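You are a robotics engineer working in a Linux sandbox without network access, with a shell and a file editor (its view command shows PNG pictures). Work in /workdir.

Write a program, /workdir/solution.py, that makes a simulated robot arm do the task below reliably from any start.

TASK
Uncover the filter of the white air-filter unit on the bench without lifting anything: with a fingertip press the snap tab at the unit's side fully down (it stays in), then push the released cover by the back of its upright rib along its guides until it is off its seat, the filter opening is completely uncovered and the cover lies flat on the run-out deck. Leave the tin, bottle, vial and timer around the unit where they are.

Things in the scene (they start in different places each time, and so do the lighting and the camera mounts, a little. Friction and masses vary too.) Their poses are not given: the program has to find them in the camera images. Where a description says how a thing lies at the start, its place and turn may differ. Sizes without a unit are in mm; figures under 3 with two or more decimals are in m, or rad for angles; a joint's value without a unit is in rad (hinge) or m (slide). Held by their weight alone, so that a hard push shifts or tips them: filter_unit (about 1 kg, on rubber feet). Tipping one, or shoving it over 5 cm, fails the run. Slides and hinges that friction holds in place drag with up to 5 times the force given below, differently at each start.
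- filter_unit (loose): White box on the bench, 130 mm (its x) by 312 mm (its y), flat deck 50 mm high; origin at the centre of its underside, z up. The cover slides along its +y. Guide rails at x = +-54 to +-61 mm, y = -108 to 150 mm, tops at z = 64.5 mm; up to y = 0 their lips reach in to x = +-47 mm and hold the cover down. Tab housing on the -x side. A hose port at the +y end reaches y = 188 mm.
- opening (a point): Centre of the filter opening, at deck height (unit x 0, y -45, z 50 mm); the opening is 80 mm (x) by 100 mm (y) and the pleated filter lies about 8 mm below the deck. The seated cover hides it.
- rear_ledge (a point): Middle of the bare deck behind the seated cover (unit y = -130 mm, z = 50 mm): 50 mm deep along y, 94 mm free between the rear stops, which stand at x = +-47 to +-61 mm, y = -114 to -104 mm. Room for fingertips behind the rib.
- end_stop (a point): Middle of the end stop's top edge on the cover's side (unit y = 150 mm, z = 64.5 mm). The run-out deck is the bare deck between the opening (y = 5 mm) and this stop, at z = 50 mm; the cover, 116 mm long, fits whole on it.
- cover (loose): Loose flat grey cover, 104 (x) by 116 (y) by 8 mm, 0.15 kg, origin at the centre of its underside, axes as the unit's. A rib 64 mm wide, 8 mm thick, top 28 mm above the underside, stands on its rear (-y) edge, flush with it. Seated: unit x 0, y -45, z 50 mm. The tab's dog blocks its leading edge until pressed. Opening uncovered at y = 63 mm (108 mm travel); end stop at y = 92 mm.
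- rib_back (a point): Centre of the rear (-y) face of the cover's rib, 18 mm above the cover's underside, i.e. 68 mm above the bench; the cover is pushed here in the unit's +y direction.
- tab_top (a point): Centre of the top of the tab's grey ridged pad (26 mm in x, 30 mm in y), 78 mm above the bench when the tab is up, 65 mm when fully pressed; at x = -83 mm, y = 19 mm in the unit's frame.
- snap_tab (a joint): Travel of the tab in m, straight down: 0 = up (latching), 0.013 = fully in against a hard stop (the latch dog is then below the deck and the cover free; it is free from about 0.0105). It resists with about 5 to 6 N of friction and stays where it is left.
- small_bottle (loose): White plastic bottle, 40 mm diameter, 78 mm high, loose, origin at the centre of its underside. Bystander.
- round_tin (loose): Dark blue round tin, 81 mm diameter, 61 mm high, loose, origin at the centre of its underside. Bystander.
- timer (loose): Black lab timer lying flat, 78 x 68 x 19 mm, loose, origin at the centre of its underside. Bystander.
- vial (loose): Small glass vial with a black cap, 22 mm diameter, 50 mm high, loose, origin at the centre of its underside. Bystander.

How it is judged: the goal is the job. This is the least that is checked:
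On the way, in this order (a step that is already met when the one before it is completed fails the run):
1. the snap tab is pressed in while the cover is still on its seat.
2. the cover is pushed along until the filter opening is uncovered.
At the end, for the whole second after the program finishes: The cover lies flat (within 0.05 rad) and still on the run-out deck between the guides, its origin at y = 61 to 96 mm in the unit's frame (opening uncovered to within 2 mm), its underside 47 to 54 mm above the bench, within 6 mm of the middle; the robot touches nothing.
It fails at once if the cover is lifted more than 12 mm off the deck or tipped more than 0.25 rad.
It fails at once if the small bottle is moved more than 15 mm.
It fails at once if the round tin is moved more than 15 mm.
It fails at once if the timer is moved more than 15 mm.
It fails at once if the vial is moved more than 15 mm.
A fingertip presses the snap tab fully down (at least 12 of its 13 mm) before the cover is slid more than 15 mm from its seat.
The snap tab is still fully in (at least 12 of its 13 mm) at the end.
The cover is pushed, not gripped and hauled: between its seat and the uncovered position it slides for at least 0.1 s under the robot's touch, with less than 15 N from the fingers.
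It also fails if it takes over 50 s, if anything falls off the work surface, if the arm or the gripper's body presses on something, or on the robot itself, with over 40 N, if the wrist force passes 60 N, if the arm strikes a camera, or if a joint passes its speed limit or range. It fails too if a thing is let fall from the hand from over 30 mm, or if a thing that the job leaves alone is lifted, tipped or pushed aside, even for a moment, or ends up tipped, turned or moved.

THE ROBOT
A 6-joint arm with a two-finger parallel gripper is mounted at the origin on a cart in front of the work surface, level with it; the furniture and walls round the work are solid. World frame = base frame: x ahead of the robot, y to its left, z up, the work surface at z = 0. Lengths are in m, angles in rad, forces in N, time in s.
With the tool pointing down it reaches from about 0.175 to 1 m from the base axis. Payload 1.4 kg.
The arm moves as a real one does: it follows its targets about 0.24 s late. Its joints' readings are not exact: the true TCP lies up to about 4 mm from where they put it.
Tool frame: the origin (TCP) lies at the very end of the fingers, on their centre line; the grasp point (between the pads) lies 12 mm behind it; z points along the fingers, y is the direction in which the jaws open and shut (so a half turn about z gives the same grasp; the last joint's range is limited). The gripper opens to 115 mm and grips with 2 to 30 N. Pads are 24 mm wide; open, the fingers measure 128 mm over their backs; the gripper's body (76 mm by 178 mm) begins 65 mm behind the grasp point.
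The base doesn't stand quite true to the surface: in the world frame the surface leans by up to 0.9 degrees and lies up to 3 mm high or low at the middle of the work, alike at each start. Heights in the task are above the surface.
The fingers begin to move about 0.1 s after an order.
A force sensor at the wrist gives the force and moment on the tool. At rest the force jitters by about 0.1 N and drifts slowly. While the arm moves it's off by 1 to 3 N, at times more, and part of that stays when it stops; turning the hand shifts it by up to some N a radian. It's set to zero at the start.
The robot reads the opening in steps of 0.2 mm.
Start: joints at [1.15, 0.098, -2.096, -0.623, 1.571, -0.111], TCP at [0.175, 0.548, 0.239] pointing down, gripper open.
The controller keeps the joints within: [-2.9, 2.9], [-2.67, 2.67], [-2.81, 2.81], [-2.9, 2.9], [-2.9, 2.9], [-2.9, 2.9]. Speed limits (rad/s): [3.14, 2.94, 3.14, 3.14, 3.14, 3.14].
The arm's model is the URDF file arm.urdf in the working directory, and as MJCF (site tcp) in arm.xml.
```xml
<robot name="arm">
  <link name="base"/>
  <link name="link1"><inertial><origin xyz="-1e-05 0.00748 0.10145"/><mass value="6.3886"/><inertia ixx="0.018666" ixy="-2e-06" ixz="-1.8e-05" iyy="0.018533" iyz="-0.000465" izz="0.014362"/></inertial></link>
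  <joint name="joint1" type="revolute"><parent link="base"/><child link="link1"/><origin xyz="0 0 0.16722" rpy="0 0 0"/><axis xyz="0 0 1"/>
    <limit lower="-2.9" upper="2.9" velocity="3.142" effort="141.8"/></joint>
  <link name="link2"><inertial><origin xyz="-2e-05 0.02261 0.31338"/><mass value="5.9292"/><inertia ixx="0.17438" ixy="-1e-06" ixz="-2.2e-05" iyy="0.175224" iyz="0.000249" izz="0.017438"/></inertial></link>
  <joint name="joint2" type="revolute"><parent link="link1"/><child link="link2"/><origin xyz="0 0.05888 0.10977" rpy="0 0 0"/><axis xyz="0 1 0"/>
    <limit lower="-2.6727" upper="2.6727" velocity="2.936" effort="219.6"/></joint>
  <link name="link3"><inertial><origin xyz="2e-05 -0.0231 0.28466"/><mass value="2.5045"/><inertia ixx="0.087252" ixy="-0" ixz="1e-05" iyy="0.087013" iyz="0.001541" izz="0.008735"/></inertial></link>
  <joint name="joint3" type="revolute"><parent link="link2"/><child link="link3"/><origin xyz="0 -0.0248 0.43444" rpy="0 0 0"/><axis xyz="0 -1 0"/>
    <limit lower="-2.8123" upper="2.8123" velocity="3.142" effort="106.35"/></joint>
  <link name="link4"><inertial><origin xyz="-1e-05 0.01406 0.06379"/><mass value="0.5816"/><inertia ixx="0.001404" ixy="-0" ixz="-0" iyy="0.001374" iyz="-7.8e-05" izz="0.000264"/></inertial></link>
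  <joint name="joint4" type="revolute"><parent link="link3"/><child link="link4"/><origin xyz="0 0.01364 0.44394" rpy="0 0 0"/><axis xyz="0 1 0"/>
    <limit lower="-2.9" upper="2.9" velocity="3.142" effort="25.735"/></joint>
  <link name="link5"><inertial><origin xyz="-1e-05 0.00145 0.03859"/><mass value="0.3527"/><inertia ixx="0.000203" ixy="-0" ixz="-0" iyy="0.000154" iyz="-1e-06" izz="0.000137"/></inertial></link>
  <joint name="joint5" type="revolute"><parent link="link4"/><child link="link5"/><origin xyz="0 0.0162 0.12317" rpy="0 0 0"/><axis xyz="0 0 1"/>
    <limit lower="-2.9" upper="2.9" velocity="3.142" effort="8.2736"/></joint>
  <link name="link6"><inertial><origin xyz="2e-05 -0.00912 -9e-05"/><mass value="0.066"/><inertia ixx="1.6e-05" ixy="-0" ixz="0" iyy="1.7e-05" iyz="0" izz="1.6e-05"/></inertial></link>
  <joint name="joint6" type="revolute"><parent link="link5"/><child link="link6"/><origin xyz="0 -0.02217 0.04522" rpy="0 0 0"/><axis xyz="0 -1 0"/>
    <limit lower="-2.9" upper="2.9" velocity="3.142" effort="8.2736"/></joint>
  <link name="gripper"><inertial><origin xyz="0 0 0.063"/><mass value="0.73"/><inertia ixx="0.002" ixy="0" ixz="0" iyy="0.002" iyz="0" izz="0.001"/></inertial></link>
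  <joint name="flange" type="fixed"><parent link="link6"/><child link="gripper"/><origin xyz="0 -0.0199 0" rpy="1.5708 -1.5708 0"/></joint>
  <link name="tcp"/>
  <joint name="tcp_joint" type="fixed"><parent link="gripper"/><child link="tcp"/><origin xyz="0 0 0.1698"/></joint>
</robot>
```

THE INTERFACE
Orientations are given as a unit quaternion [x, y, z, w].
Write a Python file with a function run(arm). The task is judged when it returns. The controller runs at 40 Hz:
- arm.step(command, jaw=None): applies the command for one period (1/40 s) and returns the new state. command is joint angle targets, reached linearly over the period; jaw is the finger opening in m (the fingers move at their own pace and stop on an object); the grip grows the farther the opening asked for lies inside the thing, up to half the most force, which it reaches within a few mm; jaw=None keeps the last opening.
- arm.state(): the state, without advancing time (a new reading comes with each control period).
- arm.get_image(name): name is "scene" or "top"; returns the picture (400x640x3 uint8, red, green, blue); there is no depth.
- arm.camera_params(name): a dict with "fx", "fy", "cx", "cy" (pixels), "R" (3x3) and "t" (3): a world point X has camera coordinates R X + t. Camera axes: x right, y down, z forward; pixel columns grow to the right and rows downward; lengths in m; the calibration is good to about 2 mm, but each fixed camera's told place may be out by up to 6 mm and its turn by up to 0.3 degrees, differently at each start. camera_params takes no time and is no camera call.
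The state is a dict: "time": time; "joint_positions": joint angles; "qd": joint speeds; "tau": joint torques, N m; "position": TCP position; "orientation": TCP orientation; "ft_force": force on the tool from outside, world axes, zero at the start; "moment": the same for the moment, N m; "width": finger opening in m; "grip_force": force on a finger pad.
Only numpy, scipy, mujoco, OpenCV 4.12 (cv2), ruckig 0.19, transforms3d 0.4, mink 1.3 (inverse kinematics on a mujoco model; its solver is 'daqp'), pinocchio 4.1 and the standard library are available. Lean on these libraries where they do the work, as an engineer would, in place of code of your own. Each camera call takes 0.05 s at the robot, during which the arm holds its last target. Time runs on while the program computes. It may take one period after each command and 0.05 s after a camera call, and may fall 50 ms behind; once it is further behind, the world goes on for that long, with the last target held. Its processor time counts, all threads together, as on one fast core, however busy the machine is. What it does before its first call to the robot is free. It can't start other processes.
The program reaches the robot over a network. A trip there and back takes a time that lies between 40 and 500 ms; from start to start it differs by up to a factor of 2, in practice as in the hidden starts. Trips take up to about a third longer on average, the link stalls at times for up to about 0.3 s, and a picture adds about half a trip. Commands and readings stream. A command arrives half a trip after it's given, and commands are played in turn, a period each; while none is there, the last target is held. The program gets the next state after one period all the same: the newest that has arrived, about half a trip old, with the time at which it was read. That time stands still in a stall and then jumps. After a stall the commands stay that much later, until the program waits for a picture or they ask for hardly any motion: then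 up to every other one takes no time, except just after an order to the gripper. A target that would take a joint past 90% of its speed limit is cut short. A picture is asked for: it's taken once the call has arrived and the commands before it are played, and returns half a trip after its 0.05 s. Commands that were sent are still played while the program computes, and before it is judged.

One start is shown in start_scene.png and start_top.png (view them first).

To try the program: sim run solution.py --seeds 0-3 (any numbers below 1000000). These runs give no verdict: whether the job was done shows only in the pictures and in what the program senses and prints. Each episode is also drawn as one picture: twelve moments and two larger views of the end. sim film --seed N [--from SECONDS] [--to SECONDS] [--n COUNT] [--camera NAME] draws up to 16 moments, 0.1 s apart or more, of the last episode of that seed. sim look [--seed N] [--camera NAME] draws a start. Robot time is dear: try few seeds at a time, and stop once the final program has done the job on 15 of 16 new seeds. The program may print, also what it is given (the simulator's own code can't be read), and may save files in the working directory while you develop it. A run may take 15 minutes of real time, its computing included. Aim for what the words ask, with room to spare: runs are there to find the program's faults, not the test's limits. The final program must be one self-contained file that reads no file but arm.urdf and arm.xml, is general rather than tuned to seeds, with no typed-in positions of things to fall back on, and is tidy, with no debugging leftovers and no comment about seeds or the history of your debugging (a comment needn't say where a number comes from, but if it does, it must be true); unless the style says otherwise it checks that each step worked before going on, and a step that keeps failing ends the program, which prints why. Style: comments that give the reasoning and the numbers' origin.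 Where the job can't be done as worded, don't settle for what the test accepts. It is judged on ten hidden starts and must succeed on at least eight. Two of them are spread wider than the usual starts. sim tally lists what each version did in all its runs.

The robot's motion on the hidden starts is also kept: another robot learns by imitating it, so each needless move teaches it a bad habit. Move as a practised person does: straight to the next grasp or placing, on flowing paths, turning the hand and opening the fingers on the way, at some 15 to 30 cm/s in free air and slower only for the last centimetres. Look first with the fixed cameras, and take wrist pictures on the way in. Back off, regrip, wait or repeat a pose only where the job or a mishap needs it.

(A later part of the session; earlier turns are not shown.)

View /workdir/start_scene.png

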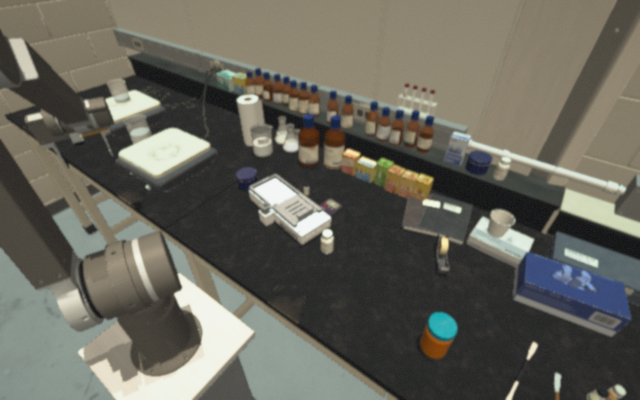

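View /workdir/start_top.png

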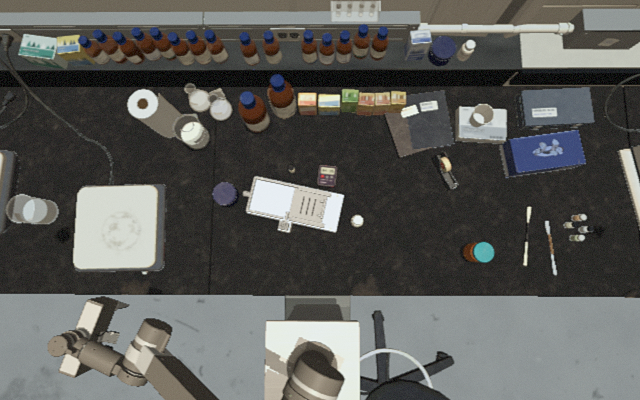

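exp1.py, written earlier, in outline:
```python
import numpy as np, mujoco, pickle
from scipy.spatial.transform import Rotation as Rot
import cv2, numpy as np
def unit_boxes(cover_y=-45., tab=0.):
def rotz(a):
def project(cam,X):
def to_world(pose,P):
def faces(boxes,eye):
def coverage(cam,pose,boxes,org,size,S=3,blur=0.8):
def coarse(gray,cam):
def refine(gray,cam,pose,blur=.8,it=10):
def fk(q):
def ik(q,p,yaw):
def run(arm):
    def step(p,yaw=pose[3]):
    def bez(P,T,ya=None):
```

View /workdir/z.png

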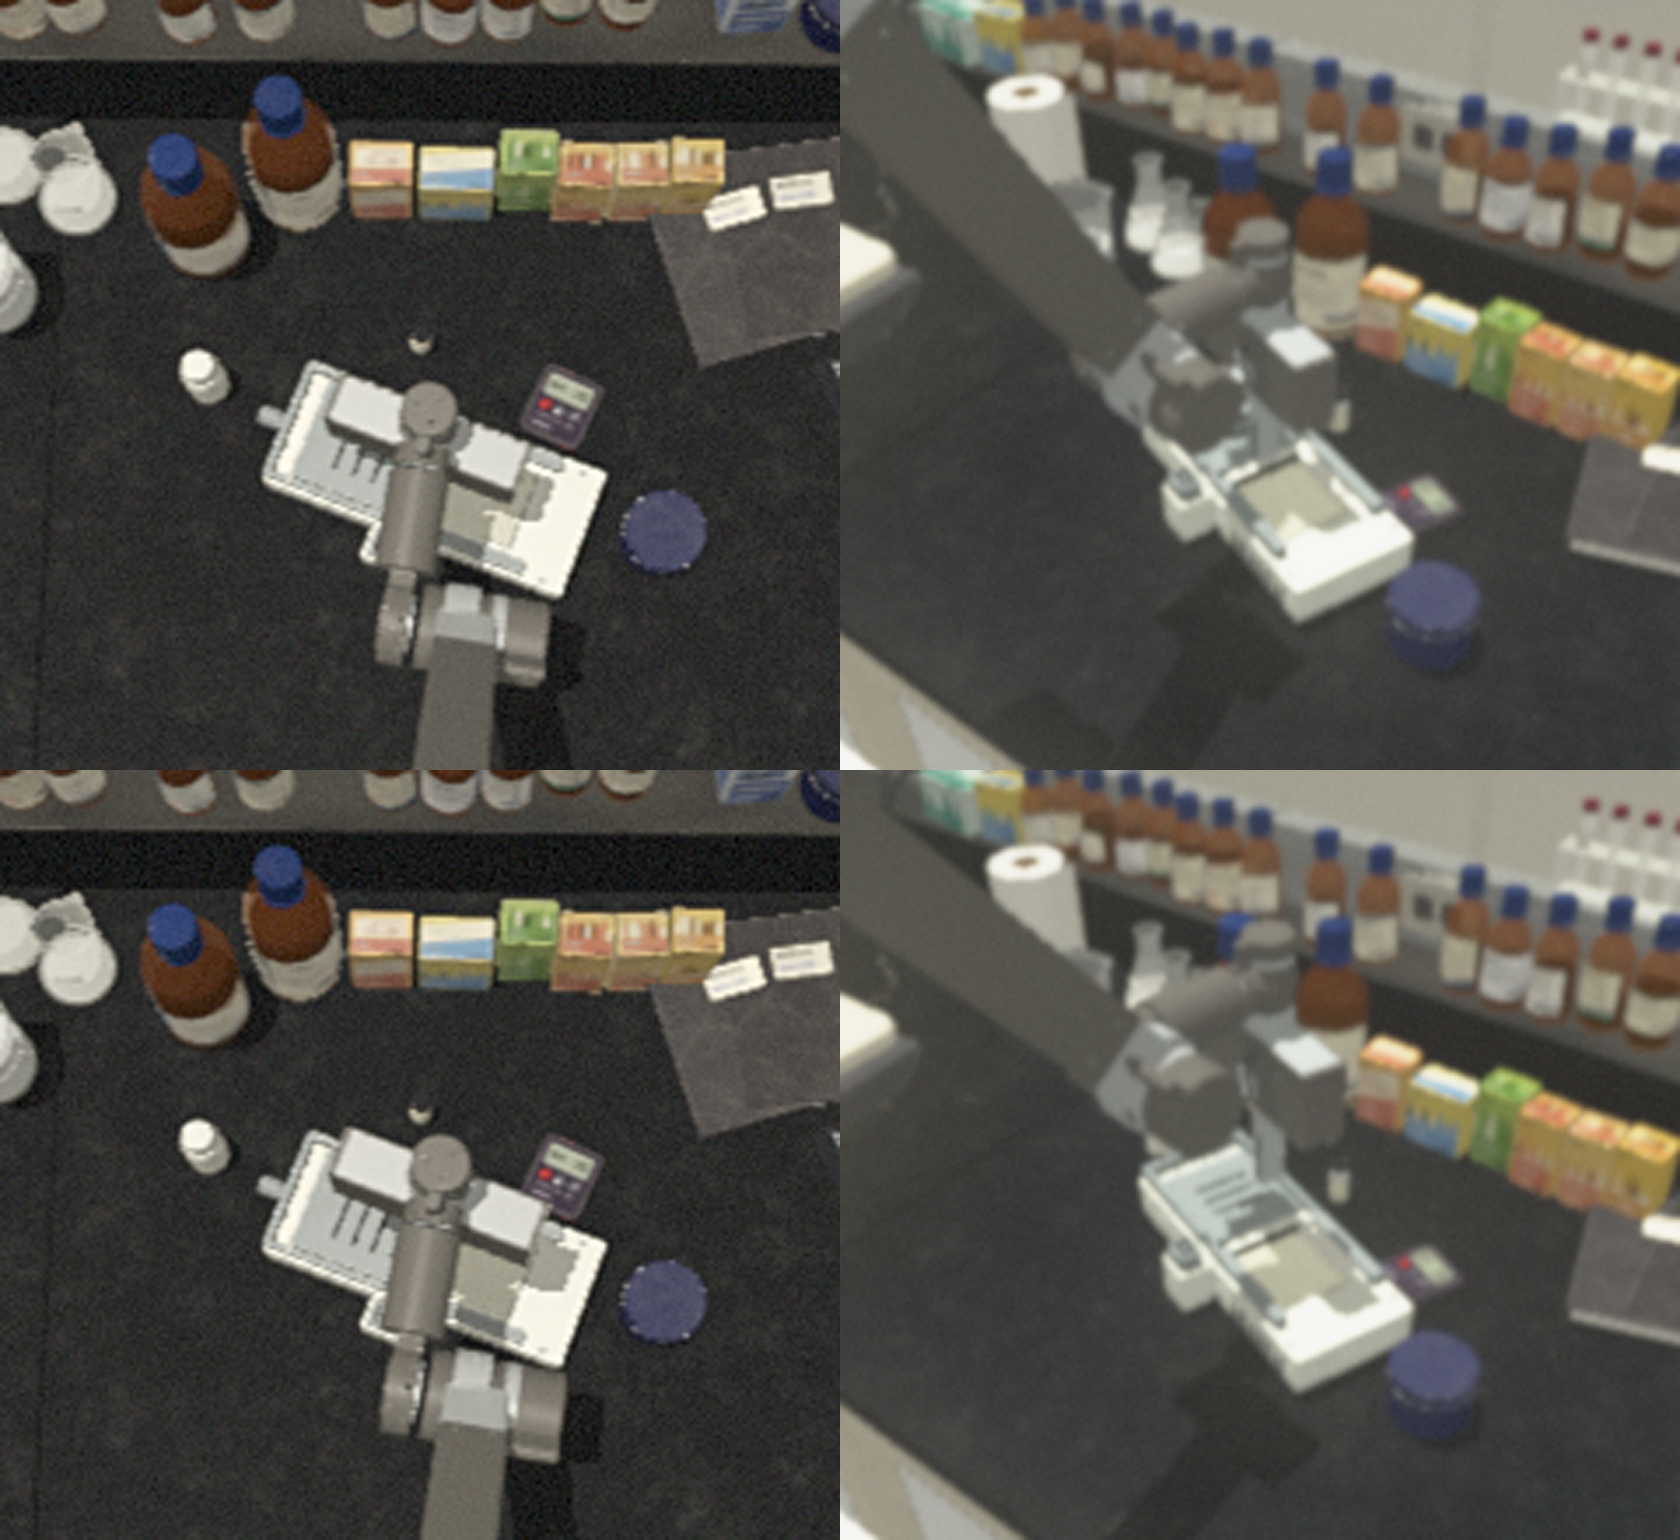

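```bash
cd /workdir; cat > t2.py <<'E'
import pickle,numpy as np
from exp1 import *
np.set_printoptions(precision=3,suppress=True,linewidth=200)
log,imgs,pose,C,a,b=pickle.load(open('data/exp1_603.pkl','rb'))
J=np.zeros((6,6))
for i in (149,306,309):
    p,s=log[i];q=s['joint_positions'];qc=ik(q,p,pose[3]);fk(q);mujoco.mj_jacSite(m,dd,J[:3],J[3:],0)
    tau=J[:3].T@(s['ft_force']-log[149][1]['ft_force']);print(q,(q-qc)*1e3,tau,tau/(q-qc),s['tau']-log[149][1]['tau'])
for i in range(207,220):print(log[i][1]['time'],log[i][1]['position'][2]*1e3,log[i][1]['ft_force'])
for i in range(416,430):print(log[i][1]['time'],(log[i][1]['position']-pose[:3])@rotz(pose[3])*1e3,log[i][1]['moment']@rotz(pose[3]))
E
python t2.py
```

```text
[-0.097  0.315 -2.293 -1.038  1.571  0.267] [ 0.013 -2.183 -0.162  1.769  0.007 -4.109] [0. 0. 0. 0. 0. 0.] [ 0. -0. -0.  0.  0. -0.] [0. 0. 0. 0. 0. 0.]
[-0.097  0.395 -2.298 -1.13   1.571  0.271] [ 0.062 -5.847 -1.343 -2.817 -0.153 -0.002] [  1.574 -16.699  -1.601  -1.359  -0.084  -0.   ] [25188.798  2856.113  1192.111   482.569   551.8       7.322] [-0.129 15.784 -1.549  1.173  0.016 -0.004]
[-0.097  0.395 -2.298 -1.13   1.571  0.271] [ 0.063 -5.117 -1.366 -3.641 -0.152 -0.005] [  1.621 -16.913  -1.609  -1.382  -0.074  -0.   ] [25702.62   3305.354  1178.077   379.389   485.616     3.117] [-0.135 15.911 -1.525  1.174  0.011 -0.003]
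5.6667 81.50109051318184 [ 0.647 -0.65   0.258]
5.6833 81.30388005589089 [ 0.588 -0.611  0.247]
5.7 81.1066634321367 [ 0.362 -0.793  0.057]
5.7333 80.70993796751185 [ 0.77  -0.895  0.41 ]
5.7583 80.4102035469847 [ 0.591 -0.827  0.085]
5.7833 80.17075007458541 [-0.649 -0.756  3.832]
5.8083 80.04310583989057 [-3.875 -0.109  7.106]
5.825 79.87370213920053 [-4.286 -0.309  6.766]
5.8667 79.47826213748922 [-3.76  -0.358  6.942]
5.8833 79.31554836332776 [-3.691 -0.427  7.019]
5.9083 79.07777975034413 [-3.951 -0.371  6.967]
5.9333 78.81878228395244 [-3.807 -0.207  6.994]
5.9583 78.54417824248742 [-3.905 -0.334  6.914]
10.8833 [   0.222 -120.558   60.333] [-0.031 -0.036 -0.009]
10.9 [   0.238 -119.677   60.328] [-0.054 -0.047 -0.005]
10.9333 [   0.283 -117.784   60.333] [-0.052 -0.039 -0.002]
10.9583 [   0.325 -116.252   60.345] [-0.045 -0.035 -0.013]
10.9833 [   0.363 -114.624   60.356] [-0.043 -0.035 -0.007]
11.0083 [   0.367 -112.903   60.343] [-0.04  -0.03  -0.002]
11.0333 [   0.344 -111.09    60.309] [-0.049 -0.038 -0.007]
11.0583 [   0.329 -109.363   60.28 ] [-0.165 -0.019  0.005]
11.0917 [   0.342 -106.726   60.273] [-0.217 -0.021  0.004]
11.1083 [   0.355 -105.336   60.274] [-0.168 -0.027 -0.005]
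11.1333 [   0.368 -103.2     60.275] [-0.191 -0.031 -0.004]
11.1667 [   0.378 -100.212   60.27 ] [-0.183 -0.028  0.   ]
11.1917 [  0.386 -97.865  60.269] [-0.178 -0.021 -0.005]
11.2083 [  0.389 -96.256  60.265] [-0.183 -0.029 -0.011]
```

```bash
cd /workdir; cat > solution.py <<'E'
"""Uncover the air filter: press the snap tab down, then push the cover along its guides.

The unit is found by fitting a box model of it to both fixed cameras. The shut fingers
press the tab (checked by force and travel), hop behind the rib and push the cover to the
middle of its allowed range (checked in the pictures).
Lengths are in m, except that points and sizes in the unit's frame are in mm.
"""
from dataclasses import dataclass

import cv2
import mujoco
import numpy as np
from scipy.spatial.transform import Rotation

cv2.setNumThreads(1)

MM = 1e-3
DT = 1 / 40
UP = np.array([0.0, 0.0, 1.0])
TRIES = 3

# The unit's frame, mm, from the task's description.
TAB_X, TAB_Y, TAB_Z = -83, 19, 78
TAB_STROKE = 13
DECK_Z = 50
COVER_TOP_Z = 58
COVER_SEAT_Y = -45
COVER_HALF = 58          # the rib's back is flush with the cover's rear edge
COVER_GOAL_Y = 78        # midway between 'uncovered' (63) and the end stop (92)
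COVER_LEAST_Y = 67       # 'uncovered' plus 4 mm for the error of the picture check
FINGER_HALF = 7          # TCP to a shut finger's back: (128 - 115) / 2, rounded up
PUSH_Z = 60              # fingertips 10 mm over the deck, overlapping the rib by 18 mm
RUN_UP = 22              # gap behind the rib on the way down, well over the aiming error
HOP_Z = 112              # rib and bystanders end at 78; the lagging arm cuts corners

# Speeds, m/s.
FREE_SPEED = 0.28
HOP_SPEED = 0.20
PUSH_SPEED = 0.12
MEET_SPEED = 0.05        # meeting the rib: slow, so that the light cover is not knocked ahead
PRESS_SPEED = 0.022
CREEP_SPEED = 0.001      # feedback is some 0.4 s late: about 5 N of overshoot on the hard stop
ACCEL = 0.7              # m/s^2

# Forces, N.
TOUCH_FORCE = 3.0        # over the sensor's wander at low speed, under the tab's least drag (5 N)
STOP_RISE = 3.0          # rise over the tab's drag that marks its hard stop
PRESS_LIMIT = 38.0       # the tab drags with 30 N at most
PUSH_LIMIT = 7.0         # the cover slides with 1 to 2 N; the sensor may be 3 N off
ARM_STIFFNESS = 13e3     # N/m downwards, measured with the fingers on the tab's stop


class Failure(Exception):
    """A step cannot be completed; the message says why."""


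def rot_z(angle):
    c, s = np.cos(angle), np.sin(angle)
    return np.array([[c, -s, 0.0], [s, c, 0.0], [0.0, 0.0, 1.0]])


@dataclass
class Pose:
    """Where the unit stands: its origin in the world and its turn about the vertical."""
    origin: np.ndarray
    yaw: float

    def world(self, points_mm):
        return np.asarray(points_mm) * MM @ rot_z(self.yaw).T + self.origin

    def local(self, point):
        return (point - self.origin) @ rot_z(self.yaw) / MM


# ---------------------------------------------------------------- vision

WHITE, GREY, SLOT = range(3)
# (material, x0, x1, y0, y1, z0, z1), in drawing order. Sizes that the task does not give
# (port, housing, dog, slots, tab stem) are read off the camera pictures.
BOXES = [
    (GREY, -10, 10, 156, 188, 15, 35),       # hose port
    (WHITE, -65, 65, -156, 156, 2, 50),      # body
    (WHITE, -101, -65, -2, 40, 2, 50),       # tab housing
    (GREY, -58, -32, 14, 24, 50, 58),        # dog
    (GREY, -52, 52, -103, 13, 50, 58),       # seated cover
    *[(SLOT, -30, 30, y - 1.5, y + 1.5, 58, 58) for y in (-65, -45, -25)],
    (GREY, 54, 61, -108, 150, 50, 64.5),     # +x rail and lip
    (GREY, 47, 61, -114, 0, 58, 64.5),
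    (GREY, -61, 61, 150, 156, 50, 64.5),     # end stop
    (GREY, -32, 32, -103, -95, 58, 78),      # rib
    (GREY, -61, -54, 30, 150, 50, 64.5),     # -x rail, split at the dog, and lip
    (GREY, -61, -54, -108, 8, 50, 64.5),
    (GREY, -61, -47, -114, 0, 58, 64.5),
    (GREY, -93, -73, 8, 30, 50, 72),         # tab stem and pad
    (GREY, -96, -70, 4, 34, 72, 78),
]
SHADES = 8               # bench; white and grey, each facing z, x and y; slots
CAMERAS = ("top", "scene")
BLUR = {"top": 0.6, "scene": 1.0}   # px; the scene camera's picture is the softer


class View:
    """One picture, in grey, with its camera's calibration."""

    def __init__(self, arm, name):
        self.grey = cv2.cvtColor(arm.get_image(name), cv2.COLOR_RGB2GRAY).astype(np.float32)
        cam = arm.camera_params(name)
        self.R, self.t = np.asarray(cam["R"]), np.asarray(cam["t"])
        self.focal = np.array([cam["fx"], cam["fy"]])
        self.centre = np.array([cam["cx"], cam["cy"]])
        self.eye = -self.R.T @ self.t
        self.blur = BLUR[name]

    def project(self, points):
        p = points @ self.R.T + self.t
        return p[..., :2] / p[..., 2:] * self.focal + self.centre

    def unproject(self, pixels, height):
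        rays = np.c_[(pixels - self.centre) / self.focal, np.ones(len(pixels))] @ self.R
        return self.eye + rays * (height - self.eye[2]) / rays[:, 2:]

    def sample(self, points):
        """The picture's brightness at a grid of world points."""
        return cv2.remap(self.grey, self.project(points).astype(np.float32), None, cv2.INTER_LINEAR)


def search_unit(view):
    """Rough pose: match the unit's plan, at every turn, over the bench within reach."""
    cell, half = 0.005, 41
    xs, ys = np.arange(0.05, 1.1, cell), np.arange(-0.65, 0.65, cell)
    x, y = np.meshgrid(xs, ys)
    bench = view.sample(np.dstack([x, y, np.full_like(x, DECK_Z * MM)]))
    best_score, best = -np.inf, None
    for yaw in np.radians(np.arange(-180, 180, 6)):
        plan = np.zeros((2 * half + 1, 2 * half + 1), np.float32)
        for material, x0, x1, y0, y1, _, _ in BOXES:
            corners = np.array([(x0, y0), (x1, y0), (x1, y1), (x0, y1)]) @ rot_z(yaw)[:2, :2].T
            corners = np.round((corners * MM / cell + half) * 16).astype(np.int32)
            cv2.fillConvexPoly(plan, corners, (1.0, 0.7, 0.4)[material], shift=4)
        _, score, _, (i, j) = cv2.minMaxLoc(cv2.matchTemplate(bench, plan, cv2.TM_CCOEFF_NORMED))
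        if score > best_score:
            best_score, best = score, Pose(np.array([xs[i + half], ys[j + half], 0.0]), yaw)
    return best


def render_shades(view, pose, corner, size):
    """For each pixel of a window in the picture, the share that each shade covers."""
    fine = 3
    eye = pose.local(view.eye)
    faces, shades = [], []
    for material, x0, x1, y0, y1, z0, z1 in BOXES:
        top = 1 + 3 * material
        if z1 > z0 and not x0 < eye[0] < x1:
            x = np.clip(eye[0], x0, x1)
            faces.append([(x, y0, z0), (x, y1, z0), (x, y1, z1), (x, y0, z1)])
            shades.append(top + 1)
        if z1 > z0 and not y0 < eye[1] < y1:
            y = np.clip(eye[1], y0, y1)
            faces.append([(x0, y, z0), (x1, y, z0), (x1, y, z1), (x0, y, z1)])
            shades.append(top + 2)
        faces.append([(x0, y0, z1), (x1, y0, z1), (x1, y1, z1), (x0, y1, z1)])
        shades.append(top)
    pixels = (view.project(pose.world(faces)) - corner + 0.5) * fine - 0.5
    labels = np.zeros((size[1] * fine, size[0] * fine), np.uint8)
    for face, shade in zip(np.round(pixels * 16).astype(np.int32), shades):
        cv2.fillConvexPoly(labels, face, shade, shift=4)
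    return np.dstack([cv2.resize((labels == k).astype(np.float32), size, interpolation=cv2.INTER_AREA)
                      for k in range(SHADES)])


def fit_unit(view, start):
    """Gauss-Newton fit of the drawn model to one picture; returns the pose and the correlation.

    Each shade's brightness is solved for in every round, so the lighting does not matter.
    """
    pose = Pose(start.origin.copy(), start.yaw)
    hull = view.project(pose.world([(x, y, z) for x in (-101, 65) for y in (-156, 188) for z in (0, 78)]))
    low = np.maximum(hull.min(0).astype(int) - 8, 0)
    high = np.minimum(hull.max(0).astype(int) + 8, view.grey.shape[::-1])
    if np.any(high - low < 20):
        return pose, 0.0
    window = view.grey[low[1]:high[1], low[0]:high[0]]
    for soften in (2.0, 2.0, 2.0, 0.1, 0.1, 0.1, 0.1):   # blurred first, for a wide basin
        shares = render_shades(view, pose, low, window.shape[::-1])
        shares = cv2.GaussianBlur(shares, (0, 0), np.hypot(view.blur, soften))
        near = shares[..., 0] < 0.998                    # the unit and a rim of bench
        seen, basis = cv2.GaussianBlur(window, (0, 0), soften)[near], shares[near]
        if seen.size == 0:
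            return pose, 0.0
        weight = np.ones(len(seen))
        for _ in range(2):
            # A slight pull to the mean keeps hidden shades defined; Cauchy weights
            # (25 grey levels) shut out shadows and bystanders.
            levels = np.linalg.solve((basis.T * weight) @ basis + 0.01 * np.eye(SHADES),
                                     (basis.T * weight) @ seen + 0.01 * seen.mean())
            error = seen - basis @ levels
            weight = 1 / (1 + (error / 25) ** 2)
        slope = np.dstack(np.gradient(shares @ levels)[::-1])[near]
        pixels = np.argwhere(near)[:, ::-1] + low
        points = view.unproject(pixels, DECK_Z * MM)
        motions = ([1.0, 0.0, 0.0], [0.0, 1.0, 0.0], np.cross(UP, points - pose.origin))
        jac = np.stack([((pixels - view.project(points + 1e-4 * np.asarray(m))) * slope).sum(1) / 1e-4
                        for m in motions], 1)
        step = np.linalg.lstsq((jac.T * weight) @ jac, (jac.T * weight) @ error, rcond=None)[0]
        pose.origin[:2] += step[:2]
        pose.yaw += step[2]
    return pose, np.corrcoef(seen, basis @ levels)[0, 1]


def fuse(views, fits):
    """The pose nearest to both cameras' sight lines, which averages their mounting errors."""
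    sight_error, height_error = 4 * MM, 3 * MM    # typical of the stated bounds
    deck = DECK_Z * MM * UP
    info = np.outer(UP, UP) / height_error ** 2
    pull = info @ deck
    for view, fit in zip(views, fits):
        ray = fit.origin + deck - view.eye
        across = (np.eye(3) - np.outer(ray, ray) / (ray @ ray)) / sight_error ** 2
        info, pull = info + across, pull + across @ view.eye
    origin = np.linalg.solve(info, pull) - deck
    origin[2] = 0.0                               # the height is taken by touch instead
    return Pose(origin, np.mean([fit.yaw for fit in fits]))


def find_unit(arm):
    """Returns the unit's pose, the pictures, and the pose as each camera sees it."""
    for _ in range(TRIES):
        views = [View(arm, name) for name in CAMERAS]
        top, top_score = fit_unit(views[0], search_unit(views[0]))
        scene, scene_score = fit_unit(views[1], top)
        gap = np.linalg.norm(top.origin - scene.origin)
        # True fits correlate above 0.9; each camera may be out by 6 mm plus 0.3 degrees.
        if top_score > 0.85 and scene_score > 0.8 and gap < 0.03:
            return fuse(views, [top, scene]), views, [top, scene]
        if top_score > 0.85:
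            return top, views, [top, top]
    raise Failure(f"the filter unit was not found (best fit {top_score:.2f})")


def edge_strip(view, pose, half_width, y0, y1, z):
    """Brightness steps along the unit's y, on a level strip of the unit at 1 mm a cell."""
    y, x = np.meshgrid(np.arange(y0, y1 + 1), np.arange(-half_width, half_width + 1))
    strip = cv2.GaussianBlur(view.sample(pose.world(np.dstack([x, y, np.full_like(x, z)]))), (0, 0), 1.5)
    # Saturating the steps keeps the outlines of the arm and its shadow from dominating.
    return np.tanh(np.gradient(strip, axis=1) / 4).astype(np.float32)


def find_cover(before, after, fits):
    """The cover's y in the unit's frame (mm), and the score of the match.

    The cover's slots and edges in the first pictures are sought along the guides in the
    new ones, so the cameras' mounting errors cancel.
    """
    def match(y0, y1, z, least, most):
        scores = np.mean([cv2.matchTemplate(edge_strip(new, fit, 36, y0 + least, y1 + most, z),
                                            edge_strip(old, fit, 36, y0, y1, z), cv2.TM_CCORR_NORMED)[0]
                          for old, new, fit in zip(before, after, fits)], axis=0)
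        return least + int(scores.argmax()), float(scores.max())

    travel, score = match(-108, 18, COVER_TOP_Z, -10, 150)
    unit_shift, _ = match(-170, -140, DECK_Z, -15, 15)    # its rear end, in case it has slid
    return COVER_SEAT_Y + travel - unit_shift, score


# ---------------------------------------------------------------- motion

def plan_path(start, legs, end_speed=0.0):
    """Targets, one a period, along straight legs with rounded corners.

    legs: (end point, speed, distance over which the corner at that point is rounded).
    """
    points, limits = [start], [0.0]

    def extend(a, b, c, speed):
        u = np.linspace(0, 1, 3 + int(np.linalg.norm(c - a) / MM))[1:, None]
        points.extend((1 - u) ** 2 * a + 2 * u * (1 - u) * b + u ** 2 * c)
        limits.extend([speed] * len(u))

    for k, (corner, speed, rounding) in enumerate(legs):
        here = points[-1]
        length = np.linalg.norm(corner - here)
        onward = legs[k + 1][0] - corner if rounding else np.zeros(3)
        rounding = min(rounding, 0.95 * length, 0.95 * np.linalg.norm(onward))
        entry = corner + (here - corner) * rounding / length
        extend(here, (here + entry) / 2, entry, speed)
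        if rounding:
            leave = corner + onward * rounding / np.linalg.norm(onward)
            extend(entry, corner, leave, max(speed, legs[k + 1][1]))

    points, speeds = np.array(points), np.array(limits)
    steps = np.diff(points, axis=0)
    lengths = np.linalg.norm(steps, axis=1)
    bend = np.linalg.norm(np.diff(steps / lengths[:, None], axis=0), axis=1) / lengths[1:]
    speeds[1:-1] = np.minimum(speeds[1:-1], np.sqrt(ACCEL / (bend + 1e-6)))
    speeds[-1] = end_speed
    for i in range(len(lengths)):
        speeds[i + 1] = min(speeds[i + 1], np.sqrt(speeds[i] ** 2 + 2 * ACCEL * lengths[i]))
    for i in reversed(range(len(lengths))):
        speeds[i] = min(speeds[i], np.sqrt(speeds[i + 1] ** 2 + 2 * ACCEL * lengths[i]))
    times = np.r_[0, np.cumsum(2 * lengths / (speeds[:-1] + speeds[1:]))]
    ticks = np.linspace(0, times[-1], 1 + int(np.ceil(times[-1] / DT)))[1:]
    return np.stack([np.interp(ticks, times, column) for column in points.T], 1)


class Hand:
    """Streams TCP targets, with the tool pointing down and the fingers shut."""

    def __init__(self, arm):
        self.arm = arm
        self.model = mujoco.MjModel.from_xml_path("arm.xml")
        self.data = mujoco.MjData(self.model)
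        self.state = arm.state()
        self.joints = np.array(self.state["joint_positions"])
        self.target, axes = self.forward()
        self.yaw = np.arctan2(axes[1, 0], axes[0, 0])

    @property
    def position(self):
        return np.asarray(self.state["position"])

    @property
    def force(self):
        return np.asarray(self.state["ft_force"])

    def forward(self):
        self.data.qpos[:] = self.joints
        mujoco.mj_kinematics(self.model, self.data)
        mujoco.mj_comPos(self.model, self.data)
        tcp = self.data.site("tcp")
        return tcp.xpos.copy(), tcp.xmat.reshape(3, 3).copy()

    def step(self, target):
        goal_axes = rot_z(self.yaw) @ np.diag([1.0, -1.0, -1.0])
        jac = np.zeros((6, 6))
        for _ in range(2):    # Newton steps; successive targets are under 1 cm apart
            position, axes = self.forward()
            mujoco.mj_jacSite(self.model, self.data, jac[:3], jac[3:], self.model.site("tcp").id)
            turn = Rotation.from_matrix(goal_axes @ axes.T).as_rotvec()
            self.joints = self.joints + np.linalg.solve(jac, np.r_[target - position, turn])
        self.target = target
        self.state = self.arm.step(self.joints, jaw=0.0)

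    def move(self, legs, end_speed=0.0, yaw=None):
        """Follows the legs; a turn to `yaw` is finished in the first 80% of the time."""
        path = plan_path(self.target, legs, end_speed)
        first, last = self.yaw, self.yaw if yaw is None else yaw
        for k, point in enumerate(path, 1):
            u = min(1.0, k / (0.8 * len(path)))
            self.yaw = first + (last - first) * u * u * (3 - 2 * u)
            self.step(point)

    def catch_up(self, within):
        """Lets the lagging arm come within a distance of its target (1.5 s at most)."""
        for _ in range(60):
            if np.linalg.norm(self.position - self.target) < within:
                break
            self.step(self.target)


# ---------------------------------------------------------------- the job

def hand_yaw(hand, unit):
    """Jaws along the guides, so that a finger's flat back meets the rib; least wrist turn."""
    swing = np.arctan2(unit.origin[1], unit.origin[0]) - np.arctan2(hand.target[1], hand.target[0])
    return unit.yaw + np.pi * np.round((hand.yaw + swing - unit.yaw) / np.pi)


class Tab:
    """Presses the snap tab, and remembers what it has felt of it.

    Arm and stop are stiff and the readings are late, so waiting for the stop's force at
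    speed would overload the wrist. The first touch tells where the stop must be; the
    target goes there at speed and only creeps the last few tenths of a millimetre.
    """

    def __init__(self, hand, unit):
        self.hand, self.unit = hand, unit
        self.top = None      # TCP height at the first touch
        self.drag = 0.0      # force while it slides, N

    def press(self):
        """Comes down on the tab in one movement; True if it ended on its hard stop."""
        hand, unit = self.hand, self.unit
        # The slow part begins 11 mm up: the bench's and the arm's heights may be 9 mm out.
        hand.move([(unit.world((TAB_X, TAB_Y, TAB_Z + 75)), FREE_SPEED, 0.05),
                   (unit.world((TAB_X, TAB_Y, TAB_Z + 22)), 0.12, 0.0),
                   (unit.world((TAB_X, TAB_Y, TAB_Z + 11)), 0.045, 0.0)],
                  end_speed=PRESS_SPEED, yaw=hand_yaw(hand, unit))
        expected = unit.world((TAB_X, TAB_Y, TAB_Z))[2]
        stroke = TAB_STROKE * MM
        free, sliding = [hand.force[2]], []
        clear_at, read_at, firm = hand.position[2], None, 0
        for _ in range(int(8 / DT)):
            fresh, read_at = hand.state["time"] != read_at, hand.state["time"]
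            z, force = hand.position[2], hand.force[2] - np.median(free[-20:])
            if self.top is None and force > TOUCH_FORCE and z < expected + 12 * MM:
                self.top = clear_at
            if self.top is None:
                free.append(hand.force[2])
                if z < expected - 11 * MM:
                    return False                          # beside the tab
                clear_at = z
                # The stop lies a stroke below any height that is still free of the tab.
                floor = max(z, expected) - stroke
            else:
                depth = self.top - z
                if 1.5 * MM < depth < 11 * MM and force > TOUCH_FORCE:
                    sliding.append(force)
                    self.drag = np.median(sliding[-12:])
                firm = firm + fresh if depth > 12 * MM and force > self.drag + STOP_RISE else 0
                if firm >= 2 or force > PRESS_LIMIT:
                    return depth > 12 * MM
                if depth > stroke + 4 * MM:
                    return False                          # slipped off
                floor = self.top - stroke - self.drag / ARM_STIFFNESS
            # Slow down over the last millimetres; no creeping while the link stalls.
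            speed = np.clip(12 * (hand.target[2] - floor), CREEP_SPEED * fresh, PRESS_SPEED)
            hand.step(hand.target - speed * DT * UP)
        return False

    def press_home(self):
        for _ in range(TRIES):
            if self.press():
                # The bench's height, in the arm's own readings.
                self.unit.origin[2] = self.top - TAB_Z * MM
                return
            self.hand.move([(self.hand.target + 0.04 * UP, HOP_SPEED, 0.0)])
            self.hand.catch_up(3 * MM)
        raise Failure("the tab could not be pressed down to its stop")


def push_cover(hand, unit, cover_y):
    """Hops behind the rib and pushes the cover to its goal; False if it was blocked."""
    meet_y = cover_y - COVER_HALF - FINGER_HALF
    end_y = COVER_GOAL_Y - COVER_HALF - FINGER_HALF
    down_y = meet_y - RUN_UP
    x, y, z = unit.local(hand.target)
    legs = [((x, y, HOP_Z), HOP_SPEED, 0.025)] if z < HOP_Z else []
    legs += [((0, down_y, HOP_Z), HOP_SPEED, 0.025),
             ((0, down_y, PUSH_Z), 0.10, 0.008),
             ((0, min(meet_y + 6, end_y - 1), PUSH_Z), MEET_SPEED, 0.0),
             ((0, end_y, PUSH_Z), PUSH_SPEED, 0.0)]
    path = plan_path(hand.target, [(unit.world(p), speed, rounding) for p, speed, rounding in legs])
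    free = []
    for k in range(len(path) + 60):
        hand.step(path[min(k, len(path) - 1)])
        _, y, z = unit.local(hand.position)
        if z > TAB_Z + 12 or not free and k >= len(path):
            free.append(hand.force)
        elif free and np.linalg.norm(hand.force - np.median(free, axis=0)) > PUSH_LIMIT:
            # Take back the lead that the target has on the arm.
            hand.move([(unit.world((0, y - 3, max(z, PUSH_Z))), FREE_SPEED, 0.0)])
            return False
        # The rest of the lag is used up while the hand starts to leave.
        if k >= len(path) and y > end_y - 4:
            return True
    return False


def withdraw(hand, unit):
    """Back from the rib and up, far enough for both cameras to see the cover."""
    y = unit.local(hand.target)[1]
    hand.move([(unit.world((0, y - 12, PUSH_Z + 6)), HOP_SPEED, 0.01),
               (unit.world((0, y - 55, PUSH_Z + 100)), HOP_SPEED, 0.0)])
    hand.catch_up(15 * MM)


def uncover(arm):
    unit, first_views, fits = find_unit(arm)
    hand = Hand(arm)
    tab = Tab(hand, unit)
    cover_y = COVER_SEAT_Y
    for _ in range(TRIES):
        if cover_y < COVER_SEAT_Y + 10:    # still on its seat, so perhaps still latched
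            tab.press_home()
        slid = push_cover(hand, unit, cover_y)
        withdraw(hand, unit)
        for _ in range(TRIES):
            cover_y, score = find_cover(first_views, [View(arm, name) for name in CAMERAS], fits)
            if score > 0.35:
                break
        else:
            raise Failure(f"the cover cannot be made out after the push (match {score:.2f})")
        if cover_y >= COVER_LEAST_Y:
            print(f"Filter uncovered: the cover lies at y = {cover_y} mm.")
            return
        print(f"The cover {'fell short' if slid else 'was blocked'} at y = {cover_y} mm.")
    raise Failure("the cover could not be pushed clear of the opening")


def run(arm):
    try:
        uncover(arm)
    except Failure as why:
        print(f"Stopped: {why}.")
E
cat > wrap_tail.py <<'E'

_run=run
def run(arm):
    import pickle
    log=[];imgs=[];info={}
    class P:
        def step(s,q,jaw=None):
            st=arm.step(q,jaw);log.append((np.array(q),st));return st
        def state(s):return arm.state()
        def camera_params(s,n):return arm.camera_params(n)
        def get_image(s,n):
            im=arm.get_image(n);imgs.append((n,im,arm.camera_params(n)));return im
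    g=globals();fu,fc,pr=find_unit,find_cover,Tab.press
    def fu2(a):
        r=fu(a);info['unit']=(r[0].origin.copy(),r[0].yaw);info['fits']=[(f.origin,f.yaw) for f in r[2]];print('unit',r[0].origin.round(4),round(r[0].yaw,2),'gap',((r[2][1].origin-r[2][0].origin)*1e3).round(1));return r
    def fc2(*a):
        r=fc(*a);print('cover',r);return r
    def pr2(s):
        r=pr(s);print('press',r,'top',s.top and round(s.top*1e3,2),'drag %.1f'%s.drag,'depth',s.top and round((s.top-s.hand.position[2])*1e3,2),'t',s.hand.state['time']);return r
    g['find_unit']=fu2;g['find_cover']=fc2;Tab.press=pr2
    try:_run(P())
    finally:
        k=int(imgs[0][1].astype(np.int64).sum());print('id',k)
        pickle.dump((log,imgs,info),open('data/r_%d.pkl'%k,'wb'))
E
cat solution.py wrap_tail.py > dev.py; sim run dev.py --seeds 1-3
```

```text
seed 1: ran (10.81 s, 0.06 s of it while the program computed)
  peaks (forces smoothed over 0.04 s; joint_speed as a share of its limit): {'wrist_N': 27.33, 'joint_speed': 0.19}
  printed:
    unit [0.5524 0.1205 0.    ] 0.35 gap [ 8.9 -3.3  0. ]
    press True top 78.94 drag 12.5 depth 12.32 t 4.5833
    cover (79, 0.7463064193725586)
    Filter uncovered: the cover lies at y = 79 mm.
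    id 70462177
seed 2: ran (11.67 s, 0.06 s of it while the program computed)
  peaks (forces smoothed over 0.04 s; joint_speed as a share of its limit): {'wrist_N': 23.37, 'joint_speed': 0.19}
  printed:
    unit [ 0.6233 -0.0165  0.    ] -0.31 gap [-4.9  6.7  0. ]
    press True top 79.96 drag 12.5 depth 12.11 t 5.25
    cover (80, 0.6799910664558411)
    Filter uncovered: the cover lies at y = 80 mm.
    id 66978680
seed 3: ran (11.58 s, 0.12 s of it while the program computed)
  peaks (forces smoothed over 0.04 s; joint_speed as a share of its limit): {'wrist_N': 22.15, 'joint_speed': 0.21}
  printed:
    unit [ 0.5739 -0.0304  0.    ] 0.07 gap [1.5 6.8 0. ]
    press True top 79.75 drag 8.6 depth 12.39 t 5.1417
    cover (74, 0.8665875196456909)
    Filter uncovered: the cover lies at y = 74 mm.
    id 71917517
seed 1 drawn, picture: /workdir/pics/film_16_1.png
seed 2 drawn, picture: /workdir/pics/film_16_2.png
seed 3 drawn, picture: /workdir/pics/film_16_3.png
3 run
```

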